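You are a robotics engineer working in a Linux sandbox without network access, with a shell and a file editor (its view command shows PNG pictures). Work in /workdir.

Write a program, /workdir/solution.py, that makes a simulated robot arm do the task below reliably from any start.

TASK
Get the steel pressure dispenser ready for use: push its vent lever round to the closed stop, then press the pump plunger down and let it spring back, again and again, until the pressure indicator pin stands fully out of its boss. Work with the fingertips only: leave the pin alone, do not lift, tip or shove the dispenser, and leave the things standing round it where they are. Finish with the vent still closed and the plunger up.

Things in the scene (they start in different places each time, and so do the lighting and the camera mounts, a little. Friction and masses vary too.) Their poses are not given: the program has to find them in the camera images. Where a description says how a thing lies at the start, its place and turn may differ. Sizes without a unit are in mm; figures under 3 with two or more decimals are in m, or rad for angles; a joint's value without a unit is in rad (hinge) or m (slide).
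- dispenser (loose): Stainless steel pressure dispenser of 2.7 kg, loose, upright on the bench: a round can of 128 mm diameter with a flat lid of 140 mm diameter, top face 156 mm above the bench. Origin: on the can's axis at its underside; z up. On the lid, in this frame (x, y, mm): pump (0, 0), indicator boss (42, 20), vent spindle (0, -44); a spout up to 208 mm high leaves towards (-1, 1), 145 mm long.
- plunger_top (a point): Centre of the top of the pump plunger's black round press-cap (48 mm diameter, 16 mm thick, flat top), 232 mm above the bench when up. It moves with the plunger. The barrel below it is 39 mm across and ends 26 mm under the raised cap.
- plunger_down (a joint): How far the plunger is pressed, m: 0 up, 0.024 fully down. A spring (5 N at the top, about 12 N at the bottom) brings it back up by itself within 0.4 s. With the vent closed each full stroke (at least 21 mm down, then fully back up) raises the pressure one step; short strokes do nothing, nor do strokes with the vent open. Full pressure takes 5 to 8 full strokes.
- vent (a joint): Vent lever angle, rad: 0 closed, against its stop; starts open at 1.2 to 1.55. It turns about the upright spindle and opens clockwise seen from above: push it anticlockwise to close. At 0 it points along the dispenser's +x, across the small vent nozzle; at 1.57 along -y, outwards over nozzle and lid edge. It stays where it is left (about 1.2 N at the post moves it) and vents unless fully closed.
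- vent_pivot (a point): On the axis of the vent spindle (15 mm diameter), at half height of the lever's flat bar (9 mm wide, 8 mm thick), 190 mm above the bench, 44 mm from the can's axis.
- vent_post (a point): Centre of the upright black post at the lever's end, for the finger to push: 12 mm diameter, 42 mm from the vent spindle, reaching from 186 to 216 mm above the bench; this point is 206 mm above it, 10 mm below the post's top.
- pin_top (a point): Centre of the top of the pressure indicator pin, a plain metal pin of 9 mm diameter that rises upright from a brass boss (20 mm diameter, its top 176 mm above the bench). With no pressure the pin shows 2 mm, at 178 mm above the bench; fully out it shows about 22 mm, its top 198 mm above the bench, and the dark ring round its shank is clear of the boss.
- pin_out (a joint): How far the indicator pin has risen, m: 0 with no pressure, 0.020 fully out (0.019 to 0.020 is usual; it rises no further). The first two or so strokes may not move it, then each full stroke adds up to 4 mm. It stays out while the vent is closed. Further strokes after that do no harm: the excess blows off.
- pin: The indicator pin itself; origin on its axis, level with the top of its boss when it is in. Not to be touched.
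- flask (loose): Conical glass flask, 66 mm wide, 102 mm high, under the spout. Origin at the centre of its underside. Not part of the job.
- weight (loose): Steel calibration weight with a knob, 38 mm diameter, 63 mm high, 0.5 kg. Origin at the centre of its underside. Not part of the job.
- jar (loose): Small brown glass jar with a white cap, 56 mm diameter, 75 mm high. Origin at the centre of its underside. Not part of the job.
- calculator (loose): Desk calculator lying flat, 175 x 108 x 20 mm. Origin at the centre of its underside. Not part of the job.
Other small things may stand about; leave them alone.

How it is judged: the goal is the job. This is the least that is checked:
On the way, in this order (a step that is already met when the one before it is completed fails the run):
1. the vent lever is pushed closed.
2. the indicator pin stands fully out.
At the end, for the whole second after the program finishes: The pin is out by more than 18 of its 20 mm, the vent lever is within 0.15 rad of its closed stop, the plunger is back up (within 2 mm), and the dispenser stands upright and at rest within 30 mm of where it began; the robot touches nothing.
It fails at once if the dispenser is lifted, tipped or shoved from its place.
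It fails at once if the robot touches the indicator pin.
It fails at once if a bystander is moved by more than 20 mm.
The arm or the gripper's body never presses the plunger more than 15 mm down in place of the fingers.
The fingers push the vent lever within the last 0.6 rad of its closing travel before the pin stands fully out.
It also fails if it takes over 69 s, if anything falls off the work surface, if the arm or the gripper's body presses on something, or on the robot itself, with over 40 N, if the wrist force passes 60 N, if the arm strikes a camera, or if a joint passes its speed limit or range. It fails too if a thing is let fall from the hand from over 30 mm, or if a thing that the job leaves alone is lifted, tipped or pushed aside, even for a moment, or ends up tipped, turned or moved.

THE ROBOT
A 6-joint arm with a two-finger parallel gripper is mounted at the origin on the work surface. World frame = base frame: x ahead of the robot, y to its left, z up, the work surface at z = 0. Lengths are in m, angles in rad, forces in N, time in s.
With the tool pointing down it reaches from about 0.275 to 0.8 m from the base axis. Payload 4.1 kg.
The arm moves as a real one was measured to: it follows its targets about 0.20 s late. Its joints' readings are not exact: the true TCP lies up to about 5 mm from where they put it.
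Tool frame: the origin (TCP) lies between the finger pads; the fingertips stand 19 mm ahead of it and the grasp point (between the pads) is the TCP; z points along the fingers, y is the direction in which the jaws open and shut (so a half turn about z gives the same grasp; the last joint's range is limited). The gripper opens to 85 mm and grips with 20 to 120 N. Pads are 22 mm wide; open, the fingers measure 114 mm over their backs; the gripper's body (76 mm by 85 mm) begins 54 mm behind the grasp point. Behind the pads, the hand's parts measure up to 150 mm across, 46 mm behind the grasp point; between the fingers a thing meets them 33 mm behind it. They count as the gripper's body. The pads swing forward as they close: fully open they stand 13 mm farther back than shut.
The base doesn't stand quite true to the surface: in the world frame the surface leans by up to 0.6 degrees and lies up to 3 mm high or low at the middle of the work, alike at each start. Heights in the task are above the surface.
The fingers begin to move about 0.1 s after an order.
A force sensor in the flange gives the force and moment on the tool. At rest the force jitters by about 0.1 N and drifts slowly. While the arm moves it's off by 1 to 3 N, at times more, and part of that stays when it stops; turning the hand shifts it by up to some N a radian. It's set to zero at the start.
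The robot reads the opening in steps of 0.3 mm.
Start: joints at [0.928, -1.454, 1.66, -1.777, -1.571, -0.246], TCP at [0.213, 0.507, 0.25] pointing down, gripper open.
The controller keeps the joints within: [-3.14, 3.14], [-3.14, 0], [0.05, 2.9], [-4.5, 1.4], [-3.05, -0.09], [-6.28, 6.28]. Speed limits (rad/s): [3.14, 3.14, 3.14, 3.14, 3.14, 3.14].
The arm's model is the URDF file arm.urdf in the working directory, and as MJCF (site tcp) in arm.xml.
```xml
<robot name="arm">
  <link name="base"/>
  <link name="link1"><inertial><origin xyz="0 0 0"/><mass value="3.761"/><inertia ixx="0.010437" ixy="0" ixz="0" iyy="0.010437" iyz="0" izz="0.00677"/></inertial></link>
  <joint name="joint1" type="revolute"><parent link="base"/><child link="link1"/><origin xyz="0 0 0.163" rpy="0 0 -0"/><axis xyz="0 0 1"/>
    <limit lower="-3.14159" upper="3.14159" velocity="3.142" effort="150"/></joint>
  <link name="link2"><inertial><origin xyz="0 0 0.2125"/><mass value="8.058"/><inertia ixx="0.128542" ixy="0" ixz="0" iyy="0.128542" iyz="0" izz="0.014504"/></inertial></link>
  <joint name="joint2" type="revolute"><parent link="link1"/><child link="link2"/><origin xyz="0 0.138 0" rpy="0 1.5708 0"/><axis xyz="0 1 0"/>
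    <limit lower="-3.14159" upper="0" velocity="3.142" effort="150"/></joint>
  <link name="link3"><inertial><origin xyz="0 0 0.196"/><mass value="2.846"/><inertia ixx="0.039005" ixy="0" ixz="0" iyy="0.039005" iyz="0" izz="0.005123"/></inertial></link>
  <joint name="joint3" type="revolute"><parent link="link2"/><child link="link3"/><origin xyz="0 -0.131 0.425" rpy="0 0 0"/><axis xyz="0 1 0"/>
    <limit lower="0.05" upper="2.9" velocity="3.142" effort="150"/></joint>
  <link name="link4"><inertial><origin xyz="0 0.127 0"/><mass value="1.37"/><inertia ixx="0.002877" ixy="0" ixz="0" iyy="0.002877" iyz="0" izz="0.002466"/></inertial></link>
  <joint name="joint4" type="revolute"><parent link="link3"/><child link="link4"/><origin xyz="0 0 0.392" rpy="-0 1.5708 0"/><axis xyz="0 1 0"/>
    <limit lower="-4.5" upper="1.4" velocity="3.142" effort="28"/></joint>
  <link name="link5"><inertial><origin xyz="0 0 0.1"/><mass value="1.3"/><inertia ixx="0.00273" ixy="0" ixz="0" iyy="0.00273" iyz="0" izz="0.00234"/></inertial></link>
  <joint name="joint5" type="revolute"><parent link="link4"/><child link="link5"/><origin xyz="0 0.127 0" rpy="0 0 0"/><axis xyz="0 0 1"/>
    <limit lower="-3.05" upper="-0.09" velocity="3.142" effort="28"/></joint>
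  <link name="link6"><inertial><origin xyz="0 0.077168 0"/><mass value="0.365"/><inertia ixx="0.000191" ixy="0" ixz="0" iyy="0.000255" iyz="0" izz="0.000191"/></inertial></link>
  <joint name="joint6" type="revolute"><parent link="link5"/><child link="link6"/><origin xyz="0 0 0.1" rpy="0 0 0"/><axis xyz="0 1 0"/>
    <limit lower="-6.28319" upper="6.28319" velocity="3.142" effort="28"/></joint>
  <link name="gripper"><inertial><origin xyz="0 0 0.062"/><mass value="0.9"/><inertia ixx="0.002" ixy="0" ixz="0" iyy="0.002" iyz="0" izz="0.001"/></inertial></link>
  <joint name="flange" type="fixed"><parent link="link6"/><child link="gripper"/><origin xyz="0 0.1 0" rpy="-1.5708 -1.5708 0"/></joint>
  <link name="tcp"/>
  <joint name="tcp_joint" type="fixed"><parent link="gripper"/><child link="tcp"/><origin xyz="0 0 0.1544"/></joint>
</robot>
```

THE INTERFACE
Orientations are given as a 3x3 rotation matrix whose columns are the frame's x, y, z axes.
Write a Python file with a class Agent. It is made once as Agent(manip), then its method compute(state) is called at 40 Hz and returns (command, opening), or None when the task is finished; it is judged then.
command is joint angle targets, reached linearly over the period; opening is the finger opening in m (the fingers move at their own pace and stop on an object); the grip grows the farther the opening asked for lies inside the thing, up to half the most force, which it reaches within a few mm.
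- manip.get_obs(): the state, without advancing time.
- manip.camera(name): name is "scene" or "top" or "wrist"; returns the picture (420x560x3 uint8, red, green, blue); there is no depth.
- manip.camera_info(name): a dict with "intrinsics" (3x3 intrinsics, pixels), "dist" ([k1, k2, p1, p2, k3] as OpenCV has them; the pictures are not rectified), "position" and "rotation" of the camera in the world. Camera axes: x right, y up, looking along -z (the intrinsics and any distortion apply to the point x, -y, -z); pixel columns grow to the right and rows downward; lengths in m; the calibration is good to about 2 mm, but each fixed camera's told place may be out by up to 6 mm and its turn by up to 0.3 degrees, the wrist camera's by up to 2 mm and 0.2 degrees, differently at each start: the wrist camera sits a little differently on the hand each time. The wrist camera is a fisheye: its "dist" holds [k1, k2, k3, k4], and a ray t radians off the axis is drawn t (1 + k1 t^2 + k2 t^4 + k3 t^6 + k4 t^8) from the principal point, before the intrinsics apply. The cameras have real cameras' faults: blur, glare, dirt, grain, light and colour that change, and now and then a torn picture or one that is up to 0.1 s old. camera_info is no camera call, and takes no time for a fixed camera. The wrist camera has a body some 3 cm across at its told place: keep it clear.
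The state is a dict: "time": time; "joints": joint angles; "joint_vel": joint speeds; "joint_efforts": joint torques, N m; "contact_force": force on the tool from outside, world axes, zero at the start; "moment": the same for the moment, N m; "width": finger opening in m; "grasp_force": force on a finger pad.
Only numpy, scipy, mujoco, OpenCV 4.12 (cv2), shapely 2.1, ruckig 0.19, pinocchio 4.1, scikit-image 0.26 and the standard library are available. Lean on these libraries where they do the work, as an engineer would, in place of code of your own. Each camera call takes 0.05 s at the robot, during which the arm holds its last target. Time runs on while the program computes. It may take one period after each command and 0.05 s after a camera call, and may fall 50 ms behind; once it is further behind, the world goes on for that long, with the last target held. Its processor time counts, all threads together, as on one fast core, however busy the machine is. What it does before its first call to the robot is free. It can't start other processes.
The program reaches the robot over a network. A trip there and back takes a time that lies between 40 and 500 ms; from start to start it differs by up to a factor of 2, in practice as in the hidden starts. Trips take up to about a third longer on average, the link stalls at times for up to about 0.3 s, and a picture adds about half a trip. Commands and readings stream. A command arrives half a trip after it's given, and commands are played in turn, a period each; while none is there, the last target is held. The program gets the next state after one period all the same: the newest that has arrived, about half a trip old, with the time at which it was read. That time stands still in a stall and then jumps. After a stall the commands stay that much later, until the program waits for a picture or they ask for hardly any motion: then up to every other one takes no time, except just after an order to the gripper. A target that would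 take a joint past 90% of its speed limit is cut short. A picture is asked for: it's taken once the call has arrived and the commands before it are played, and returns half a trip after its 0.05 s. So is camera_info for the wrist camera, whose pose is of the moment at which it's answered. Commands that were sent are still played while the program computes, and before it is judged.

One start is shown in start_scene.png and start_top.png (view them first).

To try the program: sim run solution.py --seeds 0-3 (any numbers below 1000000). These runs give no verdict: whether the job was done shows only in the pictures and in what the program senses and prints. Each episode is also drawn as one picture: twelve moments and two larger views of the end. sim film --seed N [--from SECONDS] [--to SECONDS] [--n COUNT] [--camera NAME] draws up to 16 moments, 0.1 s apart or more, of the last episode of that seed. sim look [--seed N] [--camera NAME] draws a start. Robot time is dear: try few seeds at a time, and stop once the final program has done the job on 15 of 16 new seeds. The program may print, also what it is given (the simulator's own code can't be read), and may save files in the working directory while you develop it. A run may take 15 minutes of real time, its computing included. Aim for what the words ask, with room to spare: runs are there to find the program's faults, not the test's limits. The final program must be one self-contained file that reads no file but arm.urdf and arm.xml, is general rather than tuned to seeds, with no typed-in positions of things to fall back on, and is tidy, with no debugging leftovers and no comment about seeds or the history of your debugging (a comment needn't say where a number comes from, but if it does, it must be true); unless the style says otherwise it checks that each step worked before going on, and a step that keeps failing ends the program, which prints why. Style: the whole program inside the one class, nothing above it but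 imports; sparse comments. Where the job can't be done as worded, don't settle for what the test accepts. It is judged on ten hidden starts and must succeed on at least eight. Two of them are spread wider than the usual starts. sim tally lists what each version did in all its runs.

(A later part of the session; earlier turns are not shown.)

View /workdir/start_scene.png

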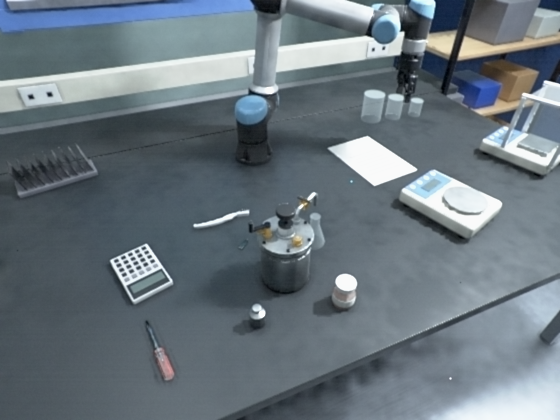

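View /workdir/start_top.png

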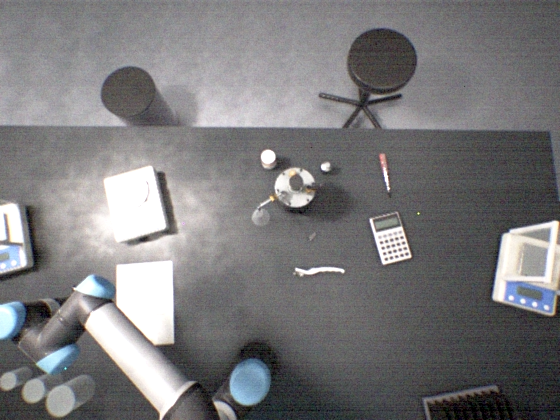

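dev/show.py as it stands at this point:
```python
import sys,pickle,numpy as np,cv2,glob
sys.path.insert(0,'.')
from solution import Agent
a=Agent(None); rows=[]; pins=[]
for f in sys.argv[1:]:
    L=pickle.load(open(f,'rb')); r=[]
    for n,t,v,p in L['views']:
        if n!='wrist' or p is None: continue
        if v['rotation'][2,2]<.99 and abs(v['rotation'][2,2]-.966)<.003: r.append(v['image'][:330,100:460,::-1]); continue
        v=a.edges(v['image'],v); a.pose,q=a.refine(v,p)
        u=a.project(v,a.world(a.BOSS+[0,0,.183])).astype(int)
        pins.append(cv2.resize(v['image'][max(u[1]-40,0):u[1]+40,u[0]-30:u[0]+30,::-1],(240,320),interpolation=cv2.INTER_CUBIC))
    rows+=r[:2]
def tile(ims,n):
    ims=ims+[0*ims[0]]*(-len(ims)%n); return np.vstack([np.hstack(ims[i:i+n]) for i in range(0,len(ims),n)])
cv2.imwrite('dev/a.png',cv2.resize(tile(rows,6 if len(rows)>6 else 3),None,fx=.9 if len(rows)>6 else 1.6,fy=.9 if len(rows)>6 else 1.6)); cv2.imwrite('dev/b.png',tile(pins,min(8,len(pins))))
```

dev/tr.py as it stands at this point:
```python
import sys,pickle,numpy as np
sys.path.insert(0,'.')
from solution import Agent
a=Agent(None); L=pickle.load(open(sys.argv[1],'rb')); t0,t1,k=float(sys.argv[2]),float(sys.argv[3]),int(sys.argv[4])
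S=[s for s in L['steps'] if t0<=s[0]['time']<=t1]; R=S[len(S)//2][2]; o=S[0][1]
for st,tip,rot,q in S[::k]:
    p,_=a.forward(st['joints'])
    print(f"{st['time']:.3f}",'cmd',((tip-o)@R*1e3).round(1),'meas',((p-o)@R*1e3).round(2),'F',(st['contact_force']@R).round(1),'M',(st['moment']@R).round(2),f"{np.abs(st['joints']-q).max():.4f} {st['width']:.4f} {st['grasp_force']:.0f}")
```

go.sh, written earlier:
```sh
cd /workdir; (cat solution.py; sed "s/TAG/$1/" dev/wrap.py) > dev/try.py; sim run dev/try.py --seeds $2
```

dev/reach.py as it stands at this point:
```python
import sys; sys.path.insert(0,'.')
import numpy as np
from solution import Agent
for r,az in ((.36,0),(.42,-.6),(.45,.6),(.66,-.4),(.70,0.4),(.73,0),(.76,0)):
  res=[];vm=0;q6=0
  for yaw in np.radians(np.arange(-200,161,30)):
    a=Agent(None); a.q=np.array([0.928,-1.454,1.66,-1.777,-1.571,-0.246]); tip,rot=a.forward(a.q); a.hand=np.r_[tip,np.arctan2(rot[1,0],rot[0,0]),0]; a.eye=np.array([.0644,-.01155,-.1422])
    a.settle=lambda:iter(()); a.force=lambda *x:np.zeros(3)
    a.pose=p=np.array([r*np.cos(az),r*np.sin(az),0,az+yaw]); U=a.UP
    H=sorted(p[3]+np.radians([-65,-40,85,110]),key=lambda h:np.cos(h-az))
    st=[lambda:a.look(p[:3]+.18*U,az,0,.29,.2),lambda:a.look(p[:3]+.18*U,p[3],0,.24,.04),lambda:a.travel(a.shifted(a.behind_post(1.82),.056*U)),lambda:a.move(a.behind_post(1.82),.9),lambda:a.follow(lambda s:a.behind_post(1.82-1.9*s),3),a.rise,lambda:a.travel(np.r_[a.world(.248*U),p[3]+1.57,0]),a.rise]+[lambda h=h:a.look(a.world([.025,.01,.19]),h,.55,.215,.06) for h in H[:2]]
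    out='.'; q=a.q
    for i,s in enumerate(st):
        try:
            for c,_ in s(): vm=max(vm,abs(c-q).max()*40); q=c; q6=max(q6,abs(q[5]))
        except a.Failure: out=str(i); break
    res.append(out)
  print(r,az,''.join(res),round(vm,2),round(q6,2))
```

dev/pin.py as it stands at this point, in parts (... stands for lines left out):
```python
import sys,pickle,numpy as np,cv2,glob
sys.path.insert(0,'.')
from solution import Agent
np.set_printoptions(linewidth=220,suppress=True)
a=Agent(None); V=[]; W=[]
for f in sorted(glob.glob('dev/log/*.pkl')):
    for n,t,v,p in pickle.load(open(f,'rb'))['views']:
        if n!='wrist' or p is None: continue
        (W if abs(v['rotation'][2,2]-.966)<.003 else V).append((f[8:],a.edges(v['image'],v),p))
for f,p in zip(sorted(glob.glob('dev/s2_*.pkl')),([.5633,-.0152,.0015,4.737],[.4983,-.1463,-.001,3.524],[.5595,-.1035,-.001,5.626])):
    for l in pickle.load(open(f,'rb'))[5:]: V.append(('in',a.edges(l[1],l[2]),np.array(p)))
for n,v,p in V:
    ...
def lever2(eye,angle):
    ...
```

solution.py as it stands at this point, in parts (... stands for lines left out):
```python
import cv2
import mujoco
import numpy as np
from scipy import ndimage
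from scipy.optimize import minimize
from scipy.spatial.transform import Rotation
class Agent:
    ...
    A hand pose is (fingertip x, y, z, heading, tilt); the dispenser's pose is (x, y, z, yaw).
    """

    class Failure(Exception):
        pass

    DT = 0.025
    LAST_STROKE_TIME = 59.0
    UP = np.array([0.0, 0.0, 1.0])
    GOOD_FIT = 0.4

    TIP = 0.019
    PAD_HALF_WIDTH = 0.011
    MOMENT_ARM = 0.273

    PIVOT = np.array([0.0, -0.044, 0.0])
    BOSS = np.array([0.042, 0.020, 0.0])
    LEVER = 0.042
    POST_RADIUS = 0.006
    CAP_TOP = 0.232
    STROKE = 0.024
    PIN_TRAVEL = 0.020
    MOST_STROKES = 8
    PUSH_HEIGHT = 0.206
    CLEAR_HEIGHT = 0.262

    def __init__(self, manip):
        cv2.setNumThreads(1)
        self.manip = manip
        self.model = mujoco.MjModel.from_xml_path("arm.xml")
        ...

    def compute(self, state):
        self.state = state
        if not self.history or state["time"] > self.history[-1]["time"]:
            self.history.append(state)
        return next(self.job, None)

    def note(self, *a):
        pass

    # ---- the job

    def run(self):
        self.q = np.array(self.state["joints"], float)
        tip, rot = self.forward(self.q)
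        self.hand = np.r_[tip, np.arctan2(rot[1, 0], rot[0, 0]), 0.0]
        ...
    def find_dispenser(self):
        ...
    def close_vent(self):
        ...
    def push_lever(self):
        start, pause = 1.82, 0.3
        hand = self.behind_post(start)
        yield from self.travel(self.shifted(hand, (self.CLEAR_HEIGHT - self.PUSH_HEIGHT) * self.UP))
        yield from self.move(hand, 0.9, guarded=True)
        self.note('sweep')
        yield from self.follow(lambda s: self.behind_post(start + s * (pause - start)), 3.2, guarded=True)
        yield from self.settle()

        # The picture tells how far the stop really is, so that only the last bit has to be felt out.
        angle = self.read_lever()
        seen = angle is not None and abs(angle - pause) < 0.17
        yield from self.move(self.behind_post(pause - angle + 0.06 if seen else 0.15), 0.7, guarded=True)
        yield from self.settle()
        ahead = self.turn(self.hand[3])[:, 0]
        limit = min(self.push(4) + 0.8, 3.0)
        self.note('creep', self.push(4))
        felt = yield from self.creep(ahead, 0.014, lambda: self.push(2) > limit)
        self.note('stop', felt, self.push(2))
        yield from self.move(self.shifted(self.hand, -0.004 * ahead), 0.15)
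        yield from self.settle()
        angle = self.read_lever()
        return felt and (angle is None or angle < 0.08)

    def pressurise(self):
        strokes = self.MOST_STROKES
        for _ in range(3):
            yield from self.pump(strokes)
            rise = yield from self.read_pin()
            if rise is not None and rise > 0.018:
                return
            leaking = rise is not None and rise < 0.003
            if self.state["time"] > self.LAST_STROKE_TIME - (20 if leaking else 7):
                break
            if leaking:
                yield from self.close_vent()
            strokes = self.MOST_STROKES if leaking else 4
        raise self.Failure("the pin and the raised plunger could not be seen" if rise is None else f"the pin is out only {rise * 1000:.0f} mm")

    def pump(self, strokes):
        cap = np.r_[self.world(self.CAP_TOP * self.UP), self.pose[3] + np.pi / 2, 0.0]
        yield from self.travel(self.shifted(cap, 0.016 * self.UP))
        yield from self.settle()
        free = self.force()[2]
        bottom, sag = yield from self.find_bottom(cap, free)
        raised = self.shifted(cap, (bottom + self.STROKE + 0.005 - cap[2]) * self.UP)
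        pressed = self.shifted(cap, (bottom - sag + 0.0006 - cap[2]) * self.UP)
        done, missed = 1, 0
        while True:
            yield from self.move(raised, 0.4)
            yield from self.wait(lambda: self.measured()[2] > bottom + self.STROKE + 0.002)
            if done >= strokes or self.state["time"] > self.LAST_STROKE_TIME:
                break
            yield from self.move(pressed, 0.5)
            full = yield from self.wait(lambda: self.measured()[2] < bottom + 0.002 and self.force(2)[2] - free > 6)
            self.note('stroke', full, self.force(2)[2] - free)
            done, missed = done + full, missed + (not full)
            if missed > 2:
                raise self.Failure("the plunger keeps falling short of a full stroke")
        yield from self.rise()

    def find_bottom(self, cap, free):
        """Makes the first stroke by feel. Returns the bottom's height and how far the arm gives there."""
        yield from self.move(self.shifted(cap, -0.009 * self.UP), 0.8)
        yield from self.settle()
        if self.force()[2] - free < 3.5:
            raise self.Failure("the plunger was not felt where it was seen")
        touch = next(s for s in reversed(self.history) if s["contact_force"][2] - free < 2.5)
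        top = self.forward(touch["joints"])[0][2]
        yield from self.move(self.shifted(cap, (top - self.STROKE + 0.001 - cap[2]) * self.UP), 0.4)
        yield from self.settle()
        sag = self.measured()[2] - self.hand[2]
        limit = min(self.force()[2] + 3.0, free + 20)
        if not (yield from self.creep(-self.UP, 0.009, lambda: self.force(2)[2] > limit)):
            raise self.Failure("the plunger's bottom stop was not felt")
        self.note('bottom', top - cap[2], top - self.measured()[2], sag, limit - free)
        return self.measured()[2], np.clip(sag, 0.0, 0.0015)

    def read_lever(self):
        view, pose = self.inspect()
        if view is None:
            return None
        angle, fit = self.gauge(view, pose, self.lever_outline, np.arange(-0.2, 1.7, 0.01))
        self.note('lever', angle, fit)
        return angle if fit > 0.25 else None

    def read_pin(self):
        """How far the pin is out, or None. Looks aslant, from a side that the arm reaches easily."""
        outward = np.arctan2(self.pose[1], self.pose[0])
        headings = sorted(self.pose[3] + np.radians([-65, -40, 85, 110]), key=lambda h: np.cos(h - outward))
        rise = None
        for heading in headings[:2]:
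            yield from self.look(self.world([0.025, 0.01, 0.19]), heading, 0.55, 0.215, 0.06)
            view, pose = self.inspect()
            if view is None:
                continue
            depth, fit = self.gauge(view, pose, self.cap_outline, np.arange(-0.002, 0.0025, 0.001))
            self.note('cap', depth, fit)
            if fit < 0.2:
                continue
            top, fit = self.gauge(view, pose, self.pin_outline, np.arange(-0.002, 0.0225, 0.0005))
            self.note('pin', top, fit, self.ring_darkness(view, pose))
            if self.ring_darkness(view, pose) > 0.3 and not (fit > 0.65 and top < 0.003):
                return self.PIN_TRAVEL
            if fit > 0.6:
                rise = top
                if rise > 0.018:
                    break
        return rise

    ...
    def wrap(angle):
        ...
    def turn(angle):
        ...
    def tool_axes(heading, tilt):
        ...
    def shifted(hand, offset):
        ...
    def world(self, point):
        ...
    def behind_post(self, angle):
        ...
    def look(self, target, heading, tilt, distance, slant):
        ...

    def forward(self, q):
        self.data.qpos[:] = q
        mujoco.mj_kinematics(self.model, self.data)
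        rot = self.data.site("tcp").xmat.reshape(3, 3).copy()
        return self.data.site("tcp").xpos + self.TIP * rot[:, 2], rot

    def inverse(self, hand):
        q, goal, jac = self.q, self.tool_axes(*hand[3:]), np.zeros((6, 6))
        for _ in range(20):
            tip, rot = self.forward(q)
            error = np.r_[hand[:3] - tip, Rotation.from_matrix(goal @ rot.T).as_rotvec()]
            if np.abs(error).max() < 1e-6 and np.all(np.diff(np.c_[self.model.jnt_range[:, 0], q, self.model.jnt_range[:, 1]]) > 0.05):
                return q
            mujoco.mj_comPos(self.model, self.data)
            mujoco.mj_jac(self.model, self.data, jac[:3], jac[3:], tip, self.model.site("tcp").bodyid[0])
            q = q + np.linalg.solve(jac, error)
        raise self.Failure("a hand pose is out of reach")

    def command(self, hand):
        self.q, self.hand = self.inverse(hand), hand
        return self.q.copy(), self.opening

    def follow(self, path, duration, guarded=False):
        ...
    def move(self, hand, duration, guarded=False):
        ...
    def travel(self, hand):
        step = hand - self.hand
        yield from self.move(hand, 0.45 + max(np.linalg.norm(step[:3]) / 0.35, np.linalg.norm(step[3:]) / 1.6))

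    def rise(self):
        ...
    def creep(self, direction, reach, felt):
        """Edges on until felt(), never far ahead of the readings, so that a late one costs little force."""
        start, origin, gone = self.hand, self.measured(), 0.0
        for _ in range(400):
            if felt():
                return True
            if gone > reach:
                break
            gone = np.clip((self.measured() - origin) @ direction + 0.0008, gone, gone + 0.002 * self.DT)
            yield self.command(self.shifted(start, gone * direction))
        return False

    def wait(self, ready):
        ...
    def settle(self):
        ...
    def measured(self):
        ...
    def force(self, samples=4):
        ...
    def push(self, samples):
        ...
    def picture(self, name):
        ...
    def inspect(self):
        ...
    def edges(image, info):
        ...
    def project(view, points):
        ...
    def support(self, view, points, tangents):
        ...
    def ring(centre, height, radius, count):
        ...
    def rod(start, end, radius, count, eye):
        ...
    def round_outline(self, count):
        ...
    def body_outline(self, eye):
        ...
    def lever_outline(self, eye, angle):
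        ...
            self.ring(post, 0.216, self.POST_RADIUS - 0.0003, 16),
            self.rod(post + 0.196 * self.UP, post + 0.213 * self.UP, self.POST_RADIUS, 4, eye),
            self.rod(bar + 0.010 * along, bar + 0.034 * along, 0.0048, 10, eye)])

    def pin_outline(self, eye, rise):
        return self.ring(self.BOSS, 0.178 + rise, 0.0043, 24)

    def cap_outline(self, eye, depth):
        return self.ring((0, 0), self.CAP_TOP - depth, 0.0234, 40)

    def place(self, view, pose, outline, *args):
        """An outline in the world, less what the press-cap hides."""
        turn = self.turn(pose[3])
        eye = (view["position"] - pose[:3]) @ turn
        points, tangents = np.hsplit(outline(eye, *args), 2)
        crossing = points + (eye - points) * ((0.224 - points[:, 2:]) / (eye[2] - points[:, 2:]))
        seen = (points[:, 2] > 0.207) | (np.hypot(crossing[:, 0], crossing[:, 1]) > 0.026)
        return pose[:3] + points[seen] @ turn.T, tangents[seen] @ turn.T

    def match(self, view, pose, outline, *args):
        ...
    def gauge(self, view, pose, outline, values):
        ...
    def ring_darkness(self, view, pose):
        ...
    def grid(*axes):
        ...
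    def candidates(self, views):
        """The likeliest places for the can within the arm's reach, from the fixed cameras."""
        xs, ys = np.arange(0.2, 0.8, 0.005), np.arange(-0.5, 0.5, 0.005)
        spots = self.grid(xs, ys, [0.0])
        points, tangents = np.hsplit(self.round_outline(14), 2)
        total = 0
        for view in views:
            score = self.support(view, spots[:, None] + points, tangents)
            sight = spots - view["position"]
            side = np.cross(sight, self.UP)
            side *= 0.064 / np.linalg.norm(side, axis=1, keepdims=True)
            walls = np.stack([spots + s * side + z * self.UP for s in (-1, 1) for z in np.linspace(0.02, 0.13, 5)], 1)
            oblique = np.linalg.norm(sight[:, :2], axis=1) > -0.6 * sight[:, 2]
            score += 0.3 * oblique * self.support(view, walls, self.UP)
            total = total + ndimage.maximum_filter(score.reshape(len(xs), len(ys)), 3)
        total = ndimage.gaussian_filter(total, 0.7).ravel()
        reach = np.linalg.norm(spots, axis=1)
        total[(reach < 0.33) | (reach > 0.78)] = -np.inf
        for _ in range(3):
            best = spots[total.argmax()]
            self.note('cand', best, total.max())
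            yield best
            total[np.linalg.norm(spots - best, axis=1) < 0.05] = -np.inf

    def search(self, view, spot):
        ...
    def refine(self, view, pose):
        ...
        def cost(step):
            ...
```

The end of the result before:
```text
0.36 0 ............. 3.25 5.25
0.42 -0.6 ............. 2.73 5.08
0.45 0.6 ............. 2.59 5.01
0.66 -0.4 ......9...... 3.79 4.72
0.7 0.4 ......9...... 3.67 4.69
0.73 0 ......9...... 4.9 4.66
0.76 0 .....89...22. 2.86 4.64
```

```bash
cd /workdir; python - <<'E'
s=open('solution.py').read()
s=s.replace('''        step = hand - self.hand
        yield from self.move(hand, 0.45 + max(np.linalg.norm(step[:3]) / 0.35, np.linalg.norm(step[3:]) / 1.6))
''','''        path = [self.q]
        for waypoint in np.linspace(self.hand, hand, 13)[1:]:
            path.append(self.inverse(waypoint, path[-1]))
        swing = 12 * np.abs(np.diff(path, axis=0)).max()
        yield from self.move(hand, 0.45 + max(np.linalg.norm(hand[:3] - self.hand[:3]) / 0.35, swing / 1.6))
''')
s=s.replace('''    def inverse(self, hand):
        q, goal, jac = self.q, self.tool_axes(*hand[3:]), np.zeros((6, 6))
''','''    def inverse(self, hand, q):
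        goal, jac = self.tool_axes(*hand[3:]), np.zeros((6, 6))
        low, high = self.model.jnt_range.T
''').replace("np.all(np.diff(np.c_[self.model.jnt_range[:, 0], q, self.model.jnt_range[:, 1]]) > 0.05)","np.all((low + 0.05 < q) & (q < high - 0.05))").replace("self.inverse(hand), hand","self.inverse(hand, self.q), hand")
s=s.replace('''        headings = sorted(self.pose[3] + np.radians([-65, -40, 85, 110]), key=lambda h: np.cos(h - outward))
        rise = None
        for heading in headings[:2]:
            yield from self.look(self.world([0.025, 0.01, 0.19]), heading, 0.55, 0.215, 0.06)
''','''        sides = self.pose[3] + np.radians([[-65, -40], [110, 85]])
        rise = None
        for heading, tilt in zip(min(sides, key=lambda side: np.cos(side[0] - outward)), (0.55, 0.45)):
            yield from self.look(self.world([0.025, 0.01, 0.19]), heading, tilt, 0.215, 0.06)
''')
open('solution.py','w').write(s)
r=open('dev/reach.py').read().replace("H=sorted(p[3]+np.radians([-65,-40,85,110]),key=lambda h:np.cos(h-az))","H=min(p[3]+np.radians([[-65,-40],[110,85]]),key=lambda h:np.cos(h[0]-az))").replace("lambda h=h:a.look(a.world([.025,.01,.19]),h,.55,.215,.06) for h in H[:2]","lambda h=h,t=t:a.look(a.world([.025,.01,.19]),h,t,.215,.06) for h,t in zip(H,(.55,.45))")
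open('dev/reach.py','w').write(r)
E
python dev/reach.py; python - <<'E'
import numpy as np
from solution import Agent
a=Agent(None); eye=np.array([.0644,-.01155,-.1422])
print(np.array([0,0,.19])-a.tool_axes(0,.45)@(eye+.215*np.array([-np.sin(.06),0,np.cos(.06)])))
E
bash dev/go.sh c 20-23 | grep -v stroke
```

```text
0.36 0 ............. 2.07 5.12
0.42 -0.6 ............. 2.08 4.94
0.45 0.6 ............. 2.08 4.87
0.66 -0.4 ............. 2.08 4.61
0.7 0.4 ............. 2.08 4.61
0.73 0 ............. 2.08 4.61
0.76 0 .....89...22. 2.08 4.61
[-0.01488278 -0.01155     0.27760827]
seed 20: ran (40.28 s, 0.9 s of it while the program computed)
  peaks (forces smoothed over 0.04 s; joint_speed as a share of its limit): {'wrist_N': 17.6, 'joint_speed': 0.57}
  printed:
    0.00 cand [0.61, -0.115, 0.0] 1.3451
    3.93 first [0.6122, -0.114, -0.0006, -2.3501] 0.7546
    7.10 second [0.613, -0.1128, 0.0008, -2.356] 0.7816
    9.22 sweep
    12.97 inspect [-0.0003, -0.001, 0.0026, -0.0083] 0.6202
    12.97 lever 0.36 0.3865
    14.71 creep 0.6093
    15.80 stop 1.0 1.6591
    16.44 inspect [-0.0009, -0.0015, 0.0025, -0.004] 0.5714
    16.44 lever -0.01 0.5307
    22.67 bottom 0.0054 0.0245 0.0012 13.686
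    38.51 inspect [0.0019, -0.0002, 0.0031, -0.0117] 0.6448
    38.51 cap 0.002 0.5754
    38.51 pin 0.02 0.6941 0.5973
    Done: vent closed, pin out, plunger up.
    dev/log/c_85792291.pkl
seed 21: ran (38.99 s, 1.07 s of it while the program computed)
  peaks (forces smoothed over 0.04 s; joint_speed as a share of its limit): {'wrist_N': 18.11, 'joint_speed': 0.48}
  printed:
    0.00 cand [0.61, -0.12, 0.0] 1.2549
    4.17 first [0.6109, -0.1265, -0.0006, 0.9883] 0.7411
    6.66 second [0.6131, -0.1261, -0.0003, 0.999] 0.7091
    8.78 sweep
    12.72 inspect [-0.0003, 0.0016, 0.003, 0.0038] 0.5787
    12.72 lever 0.36 0.5624
    14.53 creep 1.3225
    15.93 stop 1.0 2.1657
    16.65 inspect [-0.0004, 0.0018, 0.0029, -0.003] 0.5403
    16.65 lever 0.0 0.6513
    23.16 bottom 0.0061 0.0248 0.0012 14.0588
    37.17 inspect [0.0003, 0.0021, 0.0039, 0.0041] 0.599
    37.17 cap 0.002 0.5818
    37.17 pin 0.009 0.4145 0.3919
    Done: vent closed, pin out, plunger up.
    dev/log/c_83648693.pkl
seed 22: ran (36.83 s, 1.12 s of it while the program computed)
  peaks (forces smoothed over 0.04 s; joint_speed as a share of its limit): {'wrist_N': 16.97, 'joint_speed': 0.43}
  printed:
    0.00 cand [0.635, -0.095, 0.0] 1.3771
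    3.92 first [0.6344, -0.0968, -0.0003, 0.8397] 0.7675
    6.38 second [0.6361, -0.0979, -0.0, 0.8441] 0.7604
    8.45 sweep
    12.27 inspect [0.002, 0.0006, 0.0009, 0.0061] 0.6258
    12.27 lever 0.36 0.5259
    13.89 creep 1.2753
    14.94 stop 1.0 2.1127
    15.62 inspect [0.0023, 0.0015, 0.0014, -0.0004] 0.5944
    15.62 lever 0.01 0.577
    21.74 bottom 0.006 0.0246 0.0013 13.9151
    35.18 inspect [0.0026, 0.0022, 0.0047, 0.0026] 0.607
    35.18 cap 0.002 0.5396
    35.18 pin 0.019 0.636 0.4819
    Done: vent closed, pin out, plunger up.
    dev/log/c_77686394.pkl
seed 23: ran (38.5 s, 0.92 s of it while the program computed)
  peaks (forces smoothed over 0.04 s; joint_speed as a share of its limit): {'wrist_N': 16.93, 'joint_speed': 0.62}
  printed:
    0.00 cand [0.63, -0.035, 0.0] 1.4068
    3.60 first [0.629, -0.0334, 0.0017, -2.8675] 0.7865
    7.29 second [0.6317, -0.0308, 0.0024, -2.8804] 0.7454
    9.33 sweep
    13.01 inspect [-0.0006, 0.0009, 0.0003, -0.008] 0.6097
    13.01 lever 0.38 0.447
    14.72 creep 1.0481
    15.52 stop 1.0 1.9922
    16.05 inspect [-0.0009, -0.0, 0.001, 0.0017] 0.5394
    16.05 lever 0.01 0.3949
    22.23 bottom 0.0046 0.0249 0.0013 14.0376
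    36.86 inspect [0.0028, -0.0008, 0.0031, -0.0019] 0.6094
    36.86 cap -0.001 0.58
    36.86 pin 0.019 0.458 0.3601
    Done: vent closed, pin out, plunger up.
    dev/log/c_77621456.pkl
seed 20 drawn, picture: /workdir/pics/film_13_20.png
seed 21 drawn, picture: /workdir/pics/film_13_21.png
seed 22 drawn, picture: /workdir/pics/film_13_22.png
seed 23 drawn, picture: /workdir/pics/film_13_23.png
4 run
```

```bash
cd /workdir; python dev/show.py dev/log/c_*; python dev/tr.py dev/log/c_83648693.pkl 8.7 16.8 6;  python dev/tr.py dev/log/c_83648693.pkl 22.8 26.5 3; sim film --seed 21 --from 8 --to 25 --n 12 --camera scene
```

View /workdir/dev/b.png

View /workdir/pics/film_13_21.png

```text
8.700 cmd [0. 0. 0.] meas [-7.00e-02  2.00e-02 -2.99e+01] F [-1.2  0.2  0.2] M [ 0.01  0.   -0.05] 0.0723 0.0000 0
8.858 cmd [-0.1  0.2  0.4] meas [ -0.08   0.03 -15.93] F [-0.7  0.1 -0. ] M [-0.   -0.   -0.02] 0.0395 0.0000 0
9.008 cmd [-0.3  1.   0.4] meas [-0.01 -0.   -5.86] F [-0.4  0.3  0.3] M [ 0.01 -0.   -0.02] 0.0216 0.0000 0
9.167 cmd [-0.8  2.5  0.4] meas [-0.    0.04 -1.09] F [-0.6  0.4 -0.1] M [ 0.02 -0.01 -0.03] 0.0537 0.0000 0
9.283 cmd [-1.4  4.7  0.4] meas [-0.1   0.31 -0.07] F [-0.8  0.1 -0.3] M [ 0.03  0.01 -0.02] 0.0952 0.0000 0
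9.458 cmd [-1.9  7.6  0.4] meas [-0.46  1.41  0.33] F [-0.8 -0.1 -0.4] M [ 0.01  0.02 -0.04] 0.1320 0.0000 0
9.617 cmd [-2.3 11.   0.4] meas [-0.95  3.18  0.38] F [-0.7  0.  -0.3] M [ 0.01  0.01 -0.03] 0.1663 0.0000 0
9.750 cmd [-2.5 15.   0.4] meas [-1.44  5.25  0.42] F [-0.2 -0.2  0. ] M [-0.   -0.02 -0.  ] 0.2049 0.0000 0
9.833 cmd [-2.3 19.4  0.4] meas [-1.75  6.8   0.41] F [-0.6 -0.   0.3] M [ 0.   -0.02 -0.02] 0.2632 0.0000 0
9.833 cmd [-1.5 24.1  0.4] meas [-1.75  6.8   0.41] F [-0.6 -0.   0.3] M [ 0.   -0.02 -0.02] 0.3609 0.0000 0
10.208 cmd [-0.3 28.9  0.4] meas [-2.45 14.19  0.43] F [-0.6 -0.3 -0.2] M [-0.01 -0.02 -0.01] 0.3097 0.0000 0
10.342 cmd [ 1.6 33.6  0.4] meas [-2.46 16.09  0.42] F [-0.2 -0.   0.1] M [ 0.   -0.01 -0.01] 0.3726 0.0000 0
10.508 cmd [ 3.9 38.1  0.4] meas [-2.13 20.21  0.42] F [-1.  -2.2  0.3] M [ 0.36 -0.15 -0.02] 0.3895 0.0000 1
10.658 cmd [ 6.7 42.2  0.4] meas [-1.42 24.66  0.37] F [-0.6 -1.1 -0.8] M [ 0.27 -0.32  0.01] 0.3968 0.0000 1
10.808 cmd [ 9.7 45.8  0.4] meas [-0.12 29.37  0.34] F [-1.3 -0.8 -1.1] M [ 0.14 -0.5   0.03] 0.3934 -0.0000 1
10.950 cmd [12.9 48.8  0.4] meas [ 1.62 33.8   0.32] F [-1.5 -0.3 -0.5] M [-0.   -0.59  0.02] 0.3870 -0.0000 1
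11.117 cmd [16.  51.3  0.4] meas [ 4.27 38.72  0.31] F [-2.   0.  -0.4] M [-0.06 -0.6   0.03] 0.3550 -0.0000 1
11.242 cmd [18.9 53.3  0.4] meas [ 6.58 42.09  0.31] F [-1.5  0.4 -0.4] M [-0.12 -0.6   0.03] 0.3435 -0.0000 1
11.392 cmd [21.4 54.8  0.4] meas [ 9.6  45.71  0.31] F [-1.5  0.6 -0.4] M [-0.25 -0.58  0.05] 0.3074 -0.0000 1
11.567 cmd [23.4 55.8  0.4] meas [13.25 49.25  0.29] F [-0.6  0.8 -0.4] M [-0.27 -0.54  0.05] 0.2502 -0.0000 1
11.708 cmd [24.9 56.4  0.4] meas [16.13 51.56  0.28] F [-1.   0.9  0.2] M [-0.32 -0.51  0.05] 0.2071 -0.0000 1
11.850 cmd [25.7 56.8  0.4] meas [18.81 53.38  0.29] F [-0.3  0.6 -0.6] M [-0.34 -0.48  0.06] 0.1582 -0.0000 1
11.975 cmd [25.8 56.8  0.4] meas [20.91 54.63  0.3 ] F [-0.1  0.6 -0.6] M [-0.35 -0.45  0.07] 0.1113 0.0000 1
12.158 cmd [25.8 56.8  0.4] meas [23.36 55.91  0.31] F [ 0.   0.6 -0.2] M [-0.39 -0.42  0.07] 0.0540 0.0000 1
12.308 cmd [25.8 56.8  0.4] meas [24.71 56.54  0.32] F [-0.4  0.9 -0.5] M [-0.41 -0.39  0.07] 0.0231 0.0000 1
12.467 cmd [25.8 56.8  0.4] meas [25.43 56.87  0.3 ] F [-0.1  0.9 -0.3] M [-0.37 -0.38  0.05] 0.0065 0.0000 1
12.608 cmd [25.8 56.8  0.4] meas [25.64 56.94  0.31] F [-0.3  0.9 -0.4] M [-0.38 -0.37  0.05] 0.0018 0.0000 1
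13.217 cmd [26.  56.9  0.4] meas [25.71 56.97  0.31] F [ 0.   0.7 -0.5] M [-0.37 -0.38  0.06] 0.0036 0.0000 1
13.375 cmd [28.3 57.4  0.4] meas [25.7  56.97  0.31] F [-0.3  0.9 -0.4] M [-0.38 -0.37  0.07] 0.0540 0.0000 1
13.525 cmd [32.4 58.4  0.4] meas [26.04 57.04  0.32] F [-0.2  0.7 -0.2] M [-0.39 -0.39  0.07] 0.1356 0.0000 1
13.683 cmd [36.5 59.4  0.4] meas [28.02 57.52  0.34] F [-0.   0.5 -0.3] M [-0.43 -0.39  0.05] 0.1817 0.0000 1
13.825 cmd [38.8 60.   0.4] meas [31.03 58.27  0.33] F [-0.   0.9  0.2] M [-0.47 -0.36  0.08] 0.1669 0.0000 1
13.975 cmd [39.  60.   0.4] meas [34.76 59.17  0.34] F [-0.1  1.4 -0.8] M [-0.44 -0.33  0.07] 0.0905 0.0000 1
14.108 cmd [39.  60.   0.4] meas [37.29 59.71  0.34] F [ 0.  -0.2 -0.3] M [-0.22 -0.32  0.05] 0.0358 0.0000 1
14.267 cmd [39.  60.   0.4] meas [38.49 59.93  0.34] F [ 0.6 -0.5 -0.8] M [-0.11 -0.36  0.05] 0.0089 0.0000 1
14.425 cmd [39.  60.   0.4] meas [38.77 59.98  0.33] F [ 0.5 -0.8 -0.2] M [-0.08 -0.34  0.05] 0.0020 0.0000 1
14.575 cmd [39.1 59.9  0.4] meas [38.84 59.99  0.34] F [ 0.2 -0.7 -0.6] M [-0.1  -0.36  0.05] 0.0006 0.0000 1
14.717 cmd [39.4 59.9  0.4] meas [38.85 59.99  0.34] F [ 0.2 -0.8 -0.5] M [-0.09 -0.35  0.05] 0.0017 0.0000 1
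14.875 cmd [39.7 59.8  0.4] meas [38.97 59.96  0.35] F [ 0.4 -0.3 -0.2] M [-0.11 -0.36  0.05] 0.0023 0.0000 1
15.025 cmd [40.  59.7  0.4] meas [39.23 59.92  0.34] F [ 0.2 -0.6 -0.4] M [-0.19 -0.35  0.06] 0.0024 0.0000 1
15.175 cmd [40.3 59.6  0.4] meas [39.49 59.86  0.33] F [ 0.6 -0.2 -0.1] M [-0.25 -0.34  0.06] 0.0026 0.0000 1
15.325 cmd [40.6 59.5  0.4] meas [39.77 59.8   0.33] F [ 0.3  0.1 -0.2] M [-0.29 -0.32  0.06] 0.0026 0.0000 1
15.467 cmd [40.8 59.4  0.4] meas [40.04 59.74  0.33] F [ 0.4  0.2 -0. ] M [-0.35 -0.31  0.06] 0.0027 0.0000 1
15.625 cmd [41.1 59.3  0.4] meas [40.32 59.68  0.33] F [ 0.3  0.5 -0.1] M [-0.39 -0.3   0.06] 0.0028 0.0000 1
15.775 cmd [41.4 59.2  0.4] meas [40.59 59.63  0.33] F [ 0.6  0.8 -0.2] M [-0.42 -0.3   0.06] 0.0029 0.0000 1
15.925 cmd [41.4 59.2  0.4] meas [40.85 59.56  0.33] F [-0.3  1.2 -0.2] M [-0.56 -0.5   0.08] 0.0018 0.0000 1
16.075 cmd [37.8 60.3  0.4] meas [40.97 59.51  0.29] F [-2.2  2.3  0.4] M [-0.83 -1.03  0.06] 0.0121 0.0000 2
16.217 cmd [37.8 60.3  0.4] meas [41.12 59.47  0.29] F [-1.3  2.   0.5] M [-0.76 -0.81  0.07] 0.0126 0.0000 2
16.383 cmd [37.8 60.3  0.4] meas [39.31 59.89  0.42] F [ 1.4 -0.8 -0. ] M [-0.02 -0.07  0.05] 0.0054 0.0000 0
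16.525 cmd [37.8 60.3  0.4] meas [38.24 60.21  0.44] F [ 2.  -1.1  0.1] M [-0.04 -0.06  0.06] 0.0016 0.0000 0
22.800 cmd [0. 0. 0.] meas [-0.2   0.22 -1.81] F [  5.4   0.1 -12.1] M [-0.17  0.85  0.06] 0.0021 0.0000 6
22.883 cmd [0.  0.  0.2] meas [-0.2   0.22 -1.64] F [  5.4   0.2 -11.9] M [-0.16  0.87  0.05] 0.0021 0.0000 6
22.925 cmd [0.  0.  0.3] meas [-0.2   0.23 -1.56] F [  5.3   0.  -11.7] M [-0.18  0.87  0.06] 0.0022 0.0000 6
23.025 cmd [0.  0.  0.5] meas [-0.2   0.22 -1.37] F [  5.5   0.  -11.8] M [-0.18  0.87  0.06] 0.0021 0.0000 6
23.100 cmd [0.  0.  0.6] meas [-0.22  0.24 -1.28] F [  6.   -0.1 -13.7] M [-0.14  1.05  0.06] 0.0022 0.0000 7
23.183 cmd [ 0.   0.  -0.5] meas [-0.23  0.23 -1.24] F [  6.8  -0.1 -15. ] M [-0.1   1.22  0.06] 0.0016 0.0000 7
23.250 cmd [ 0.   0.  -6.2] meas [-0.25  0.22 -1.23] F [  7.1  -0.3 -16.5] M [-0.07  1.35  0.07] 0.0159 0.0000 8
23.325 cmd [  0.    0.  -14.8] meas [-0.26  0.24 -1.2 ] F [  7.7  -0.4 -17.9] M [-0.03  1.5   0.06] 0.0373 0.0000 9
23.383 cmd [  0.    0.  -23.4] meas [-0.26  0.24 -1.24] F [  7.3  -0.3 -16.7] M [-0.05  1.41  0.06] 0.0584 0.0000 8
23.475 cmd [  0.    0.  -29.1] meas [-0.14  0.22 -2.24] F [  4.3   0.3 -10.2] M [-0.22  0.6   0.06] 0.0686 0.0000 5
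23.558 cmd [  0.    0.  -30.3] meas [-0.13  0.18 -6.3 ] F [ 4.   0.3 -8.3] M [-0.17  0.55  0.06] 0.0609 0.0000 4
23.617 cmd [  0.    0.  -30.3] meas [ -0.14   0.16 -10.66] F [ 4.8 -0.  -7.1] M [-0.08  0.57  0.05] 0.0498 -0.0000 4
23.700 cmd [  0.    0.  -30.3] meas [ -0.15   0.11 -17.89] F [ 5.2 -1.2 -5.8] M [0.04 0.68 0.06] 0.0318 -0.0000 3
23.783 cmd [  0.    0.  -30.3] meas [ -0.15   0.06 -24.02] F [ 4.5 -0.8 -4.8] M [0.15 0.72 0.04] 0.0169 -0.0000 2
23.833 cmd [  0.    0.  -30.3] meas [ -0.16   0.05 -26.36] F [ 2.4 -0.4 -0. ] M [ 0.01 -0.04  0.05] 0.0112 -0.0000 0
23.917 cmd [  0.    0.  -29.5] meas [-9.000e-02  2.000e-02 -2.834e+01] F [ 2.  -0.4 -0.2] M [ 0.   -0.06  0.05] 0.0036 0.0000 0
24.008 cmd [  0.    0.  -25.9] meas [-5.000e-02  1.000e-02 -2.945e+01] F [ 2.2 -0.4  0.1] M [-0.01 -0.06  0.06] 0.0084 0.0000 0
24.083 cmd [  0.   0. -20.] meas [ -0.03  -0.   -29.86] F [ 2.4 -0.4  0.3] M [-0.02 -0.05  0.07] 0.0241 0.0000 0
24.142 cmd [  0.    0.  -13.1] meas [-5.000e-02  1.000e-02 -2.998e+01] F [ 2.1 -0.3  0.2] M [-0.02 -0.06  0.05] 0.0412 0.0000 0
24.225 cmd [ 0.   0.  -6.7] meas [-6.000e-02  2.000e-02 -2.916e+01] F [ 2.4 -0.7 -0.3] M [-0.01 -0.05  0.06] 0.0547 0.0000 0
24.308 cmd [ 0.   0.  -2.2] meas [-7.000e-02  2.000e-02 -2.624e+01] F [ 2.3 -0.2 -1.1] M [ 0.   -0.05  0.06] 0.0585 0.0000 0
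24.375 cmd [ 0.   0.  -0.6] meas [ -0.17   0.07 -22.75] F [ 5.1 -0.8 -7.6] M [0.07 0.66 0.06] 0.0529 -0.0000 3
24.442 cmd [ 0.   0.  -0.6] meas [ -0.19   0.09 -18.43] F [ 5.  -0.6 -9.1] M [0.03 0.81 0.04] 0.0418 -0.0000 4
24.517 cmd [ 0.   0.  -0.6] meas [ -0.2    0.13 -13.11] F [  5.5  -0.2 -10.2] M [-0.05  0.82  0.06] 0.0285 -0.0000 5
24.592 cmd [ 0.   0.  -0.6] meas [-0.18  0.17 -8.39] F [  5.1  -0.2 -10.9] M [-0.13  0.76  0.05] 0.0168 -0.0000 5
24.650 cmd [ 0.   0.  -0.6] meas [-0.18  0.19 -5.76] F [  4.8  -0.1 -11.2] M [-0.18  0.74  0.07] 0.0104 -0.0000 5
24.758 cmd [ 0.   0.  -0.9] meas [-0.22  0.21 -3.23] F [  4.7  -0.2 -11. ] M [-0.22  0.68  0.06] 0.0034 0.0000 6
24.825 cmd [ 0.  0. -5.] meas [-0.23  0.22 -2.52] F [  5.    0.3 -11.4] M [-0.21  0.71  0.05] 0.0088 0.0000 6
24.883 cmd [  0.    0.  -12.6] meas [-0.24  0.22 -2.19] F [  4.8   0.2 -11.5] M [-0.21  0.74  0.04] 0.0283 0.0000 6
24.975 cmd [  0.    0.  -21.1] meas [-0.23  0.23 -1.98] F [  4.6   0.3 -11.6] M [-0.23  0.67  0.06] 0.0498 0.0000 6
25.058 cmd [  0.    0.  -27.8] meas [-0.17  0.21 -3.05] F [ 3.9  0.5 -9.8] M [-0.25  0.52  0.04] 0.0632 0.0000 5
25.100 cmd [  0.    0.  -30.3] meas [-0.17  0.2  -4.59] F [ 3.2  0.4 -9. ] M [-0.24  0.44  0.05] 0.0653 0.0000 5
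25.208 cmd [  0.    0.  -30.3] meas [ -0.18   0.15 -11.74] F [ 3.3  0.  -6.8] M [-0.08  0.57  0.05] 0.0473 -0.0000 4
25.258 cmd [  0.    0.  -30.3] meas [ -0.17   0.12 -15.55] F [ 3.7 -0.6 -5.8] M [-0.03  0.51  0.06] 0.0379 -0.0000 3
25.358 cmd [  0.    0.  -30.3] meas [ -0.18   0.08 -22.87] F [ 4.4 -0.6 -5. ] M [0.09 0.57 0.06] 0.0198 -0.0000 3
25.433 cmd [  0.    0.  -30.3] meas [ -0.16   0.05 -26.51] F [ 1.8 -0.6 -0.1] M [-0.03 -0.04  0.06] 0.0108 -0.0000 0
25.500 cmd [  0.    0.  -29.5] meas [-9.000e-02  2.000e-02 -2.811e+01] F [ 1.6 -0.6 -0.1] M [-0.01 -0.04  0.06] 0.0042 0.0000 0
25.575 cmd [  0.    0.  -25.9] meas [-6.000e-02  1.000e-02 -2.919e+01] F [ 2.  -0.4  0. ] M [-0.01 -0.04  0.06] 0.0077 0.0000 0
25.658 cmd [  0.   0. -20.] meas [ -0.03   0.   -29.77] F [ 1.9 -0.7  0.3] M [-0.01 -0.05  0.07] 0.0239 0.0000 0
25.700 cmd [  0.    0.  -13.1] meas [-4.000e-02  1.000e-02 -2.989e+01] F [ 1.9 -0.6  0.2] M [-0.02 -0.05  0.06] 0.0411 0.0000 0
25.783 cmd [ 0.   0.  -6.7] meas [-6.000e-02  2.000e-02 -2.929e+01] F [ 2.  -0.5 -0.1] M [-0.02 -0.05  0.06] 0.0551 0.0000 0
25.858 cmd [ 0.   0.  -2.2] meas [-6.000e-02  1.000e-02 -2.697e+01] F [ 2.3 -0.7 -0.4] M [-0.   -0.06  0.05] 0.0603 0.0000 0
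25.950 cmd [ 0.   0.  -0.6] meas [ -0.18   0.07 -22.22] F [ 5.3 -0.  -7.9] M [0.06 0.72 0.06] 0.0515 -0.0000 4
26.025 cmd [ 0.   0.  -0.6] meas [ -0.19   0.11 -16.98] F [ 5.3 -0.3 -9.7] M [0.01 0.83 0.05] 0.0381 -0.0000 5
26.092 cmd [ 0.   0.  -0.6] meas [ -0.19   0.15 -12.15] F [  5.   -0.4 -10.6] M [-0.07  0.83  0.06] 0.0261 -0.0000 5
26.167 cmd [ 0.   0.  -0.6] meas [-0.19  0.17 -7.62] F [  5.2  -0.4 -10.8] M [-0.14  0.75  0.06] 0.0150 -0.0000 5
26.258 cmd [ 0.   0.  -0.6] meas [-0.23  0.2  -4.38] F [  4.8  -0.4 -11.5] M [-0.2   0.71  0.06] 0.0067 0.0000 6
26.333 cmd [ 0.   0.  -0.9] meas [-0.23  0.21 -3.04] F [  4.9  -0.2 -11.4] M [-0.23  0.68  0.06] 0.0030 0.0000 6
26.392 cmd [ 0.  0. -5.] meas [-0.22  0.23 -2.48] F [  4.8  -0.  -11.5] M [-0.21  0.7   0.06] 0.0089 0.0000 6
26.475 cmd [  0.    0.  -12.6] meas [-0.23  0.22 -2.07] F [  4.8   0.  -11.8] M [-0.21  0.72  0.06] 0.0286 0.0000 6
picture: /workdir/pics/part_0_21.png
```

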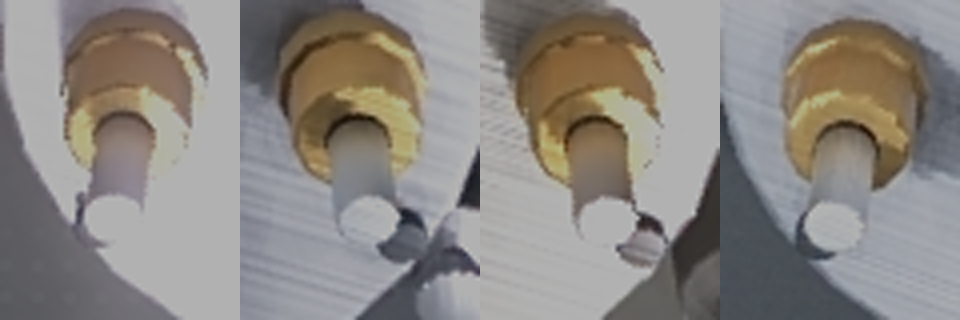

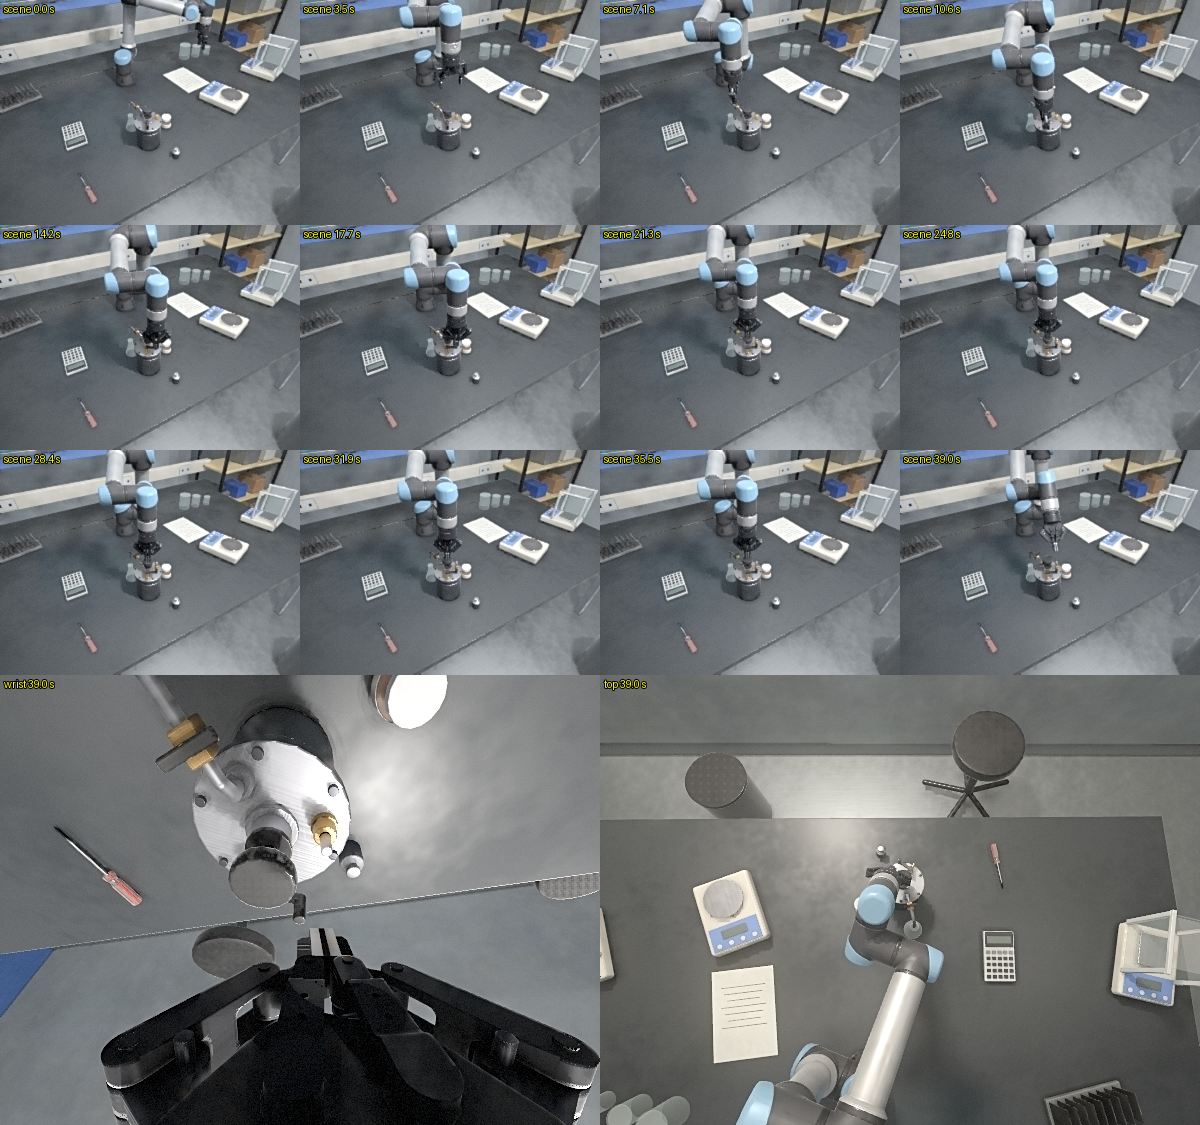

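```bash
cd /workdir; cp solution.py dev/v_notes.py; python - <<'E'
import re
s=open('solution.py').read()
s=s.replace('''    def note(self, *a):
        pass

''','')
s=re.sub(r"\n *self\.note\(.*","",s)
a=s.index("    def pressurise"); b=s.index("    def pump")
s=s[:a]+'''    def pressurise(self):
        for strokes in (self.MOST_STROKES, 4, 2):
            yield from self.pump(strokes)
            rise = yield from self.read_pin()
            if rise is not None and rise > self.PIN_OUT:
                return
            if self.state["time"] > self.LAST_STROKE_TIME - 7:
                break
        if rise is None:
            raise self.Failure("the pin and the raised plunger could not be made out")
        raise self.Failure(f"the pin is out only {rise * 1000:.0f} mm")

'''+s[b:]
s=s.replace("    PIN_TRAVEL = 0.020\n","    PIN_TRAVEL = 0.020\n    PIN_OUT = 0.018\n").replace("if rise > 0.018:","if rise > self.PIN_OUT:")
s=s.replace("LAST_STROKE_TIME = 59.0","LAST_STROKE_TIME = 58.0")
s=s.replace('''        touch = next(s for s in reversed(self.history) if s["contact_force"][2] - free < 2.5)
        top = self.forward(touch["joints"])[0][2]
''','''        last_free = max(i for i, s in enumerate(self.history[:-1]) if s["contact_force"][2] - free < 2.5)
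        top, touching = (self.forward(s["joints"])[0][2] for s in self.history[last_free:last_free + 2])
''').replace("self.creep(-self.UP, 0.009,","self.creep(-self.UP, 0.008 + top - touching,").replace("for _ in range(400):","for _ in range(600):")
s=s.replace("angle < 0.08)","angle < 0.06)").replace("[[-65, -40], [110, 85]]","[[-50, -70], [95, 115]]").replace("(reach > 0.78)","(reach > 0.76)")
s=s.replace("            depth, fit = self.gauge(view, pose, self.cap_outline, np.arange(-0.002, 0.0025, 0.001))\n            if fit < 0.2:\n                continue\n","")
s=s.replace("""            if view is None:
                continue
""","""            if view is None or self.match(view, pose, self.raised_cap_outline) < 0.2:
                continue
""")
s=s.replace('''    def cap_outline(self, eye, depth):
        return self.ring((0, 0), self.CAP_TOP - depth, 0.0234, 40)
''','''    def raised_cap_outline(self, eye):
        return self.ring((0, 0), self.CAP_TOP, 0.0234, 40)
''').replace("(points[:, 2] > 0.207)","(points[:, 2] > 0.224)")
s=s.replace("crossing = points + (eye - points) * ((0.224 - points[:, 2:]) / (eye[2] - points[:, 2:]))\n        seen = (points[:, 2] > 0.224)","middle = self.CAP_TOP - 0.008\n        crossing = points + (eye - points) * ((middle - points[:, 2:]) / (eye[2] - points[:, 2:]))\n        seen = (points[:, 2] > middle)")
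s=s.replace('''        angle = self.read_lever()
        return felt''','''        angle = self.read_lever()
        print(f"Vent: stop {'felt' if felt else 'not felt'}, lever", "not seen." if angle is None else f"at {angle:.2f} rad.")
        return felt''')
s=s.replace('''full stroke")
        yield from self.rise()''','''full stroke")
        print(f"Pump: {done} full strokes, {missed} short.")
        yield from self.rise()''')
open('solution.py','w').write(s)
E
sed -i 's/\[\[-65,-40\],\[110,85\]\]/[[-50,-70],[95,115]]/' dev/reach.py; python dev/reach.py
cat > dev/marg.py <<'E'
import sys,pickle,numpy as np,cv2,glob
sys.path.insert(0,'.')
from solution import Agent
np.set_printoptions(linewidth=220,suppress=True)
a=Agent(None); rng=np.random.default_rng(0)
def bad(im):
    f=cv2.GaussianBlur(im.astype(np.float32),(0,0),1.2); Y,X=np.mgrid[:420,:560]; c=rng.uniform([220,100],[340,260])
    g=.7*np.exp(-((X-c[0])**2+(Y-c[1])**2)/2/80**2)[...,None]
    return np.clip(f*(1-g)*.7+220*g+rng.normal(0,5,f.shape),0,255).astype(np.uint8)
for f in sorted(glob.glob('dev/log/*.pkl')):
    L=pickle.load(open(f,'rb'))['views']; out=[]
    for deg in (lambda x:x,bad):
        V=[a.edges(deg(v[2]['image']),v[2]) for v in L[:4]]
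        C=list(a.candidates(V[:2])); p,q=a.search(V[2],C[0]); p2,q2=a.search(V[3],p[:3])
        alt=max(a.match(V[2],p+[0,0,0,y],a.body_outline) for y in np.radians(np.arange(20,341,2)))
        single=[np.linalg.norm(next(a.candidates([v]))-p[:3])*1e3 for v in V[:2]]
        out+=[np.round([np.linalg.norm(C[0]-p[:3])*1e3,*single],0),np.round([p[3],p2[3],q,alt,q2],2)]
    v=a.edges(L[-1][2]['image'],L[-1][2]); p,_=a.refine(v,L[-1][3])
    print(f[8:12],*out,'cap',round(float(a.match(v,p,a.raised_cap_outline)),2))
E
python dev/marg.py
```

```text
0.36 0 ............. 2.07 5.05
0.42 -0.6 ............. 2.08 4.91
0.45 0.6 ............. 2.08 4.85
0.66 -0.4 ............. 2.08 4.66
0.7 0.4 ............. 2.08 4.66
0.73 0 ............. 2.08 4.66
0.76 0 .....88...22. 2.08 4.67
a_80 [ 6. 10.  6.] [-2.75 -2.76  0.77  0.57  0.77] [  6.   6. 204.] [-2.75 -2.75  0.41  0.31  0.49] cap 0.7
b_13 [6. 6. 9.] [-2.12 -2.12  0.8   0.59  0.76] [6. 6. 9.] [-2.12 -2.12  0.48  0.36  0.49] cap 0.51
b_14 [5. 9. 5.] [-1.1  -1.11  0.79  0.59  0.75] [4. 9. 4.] [-1.1  -1.11  0.53  0.43  0.56] cap 0.58
b_79 [3. 3. 6.] [-2.69 -2.69  0.76  0.55  0.73] [3. 5. 6.] [-2.7  -2.69  0.46  0.35  0.52] cap 0.74
c_77 [3. 3. 4.] [-2.87 -2.88  0.79  0.58  0.75] [3. 3. 4.] [-2.87 -2.88  0.46  0.36  0.49] cap 0.62
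c_77 [2. 3. 7.] [0.84 0.84 0.77 0.57 0.76] [2. 3. 8.] [0.84 0.84 0.45 0.37 0.47] cap 0.63
c_83 [  7.   8. 513.] [0.99 1.   0.74 0.57 0.71] [  6.   7. 527.] [0.99 1.   0.43 0.37 0.45] cap 0.6
c_85 [3. 6. 3.] [-2.35 -2.36  0.75  0.58  0.78] [2. 6. 3.] [-2.36 -2.36  0.49  0.42  0.51] cap 0.65
```

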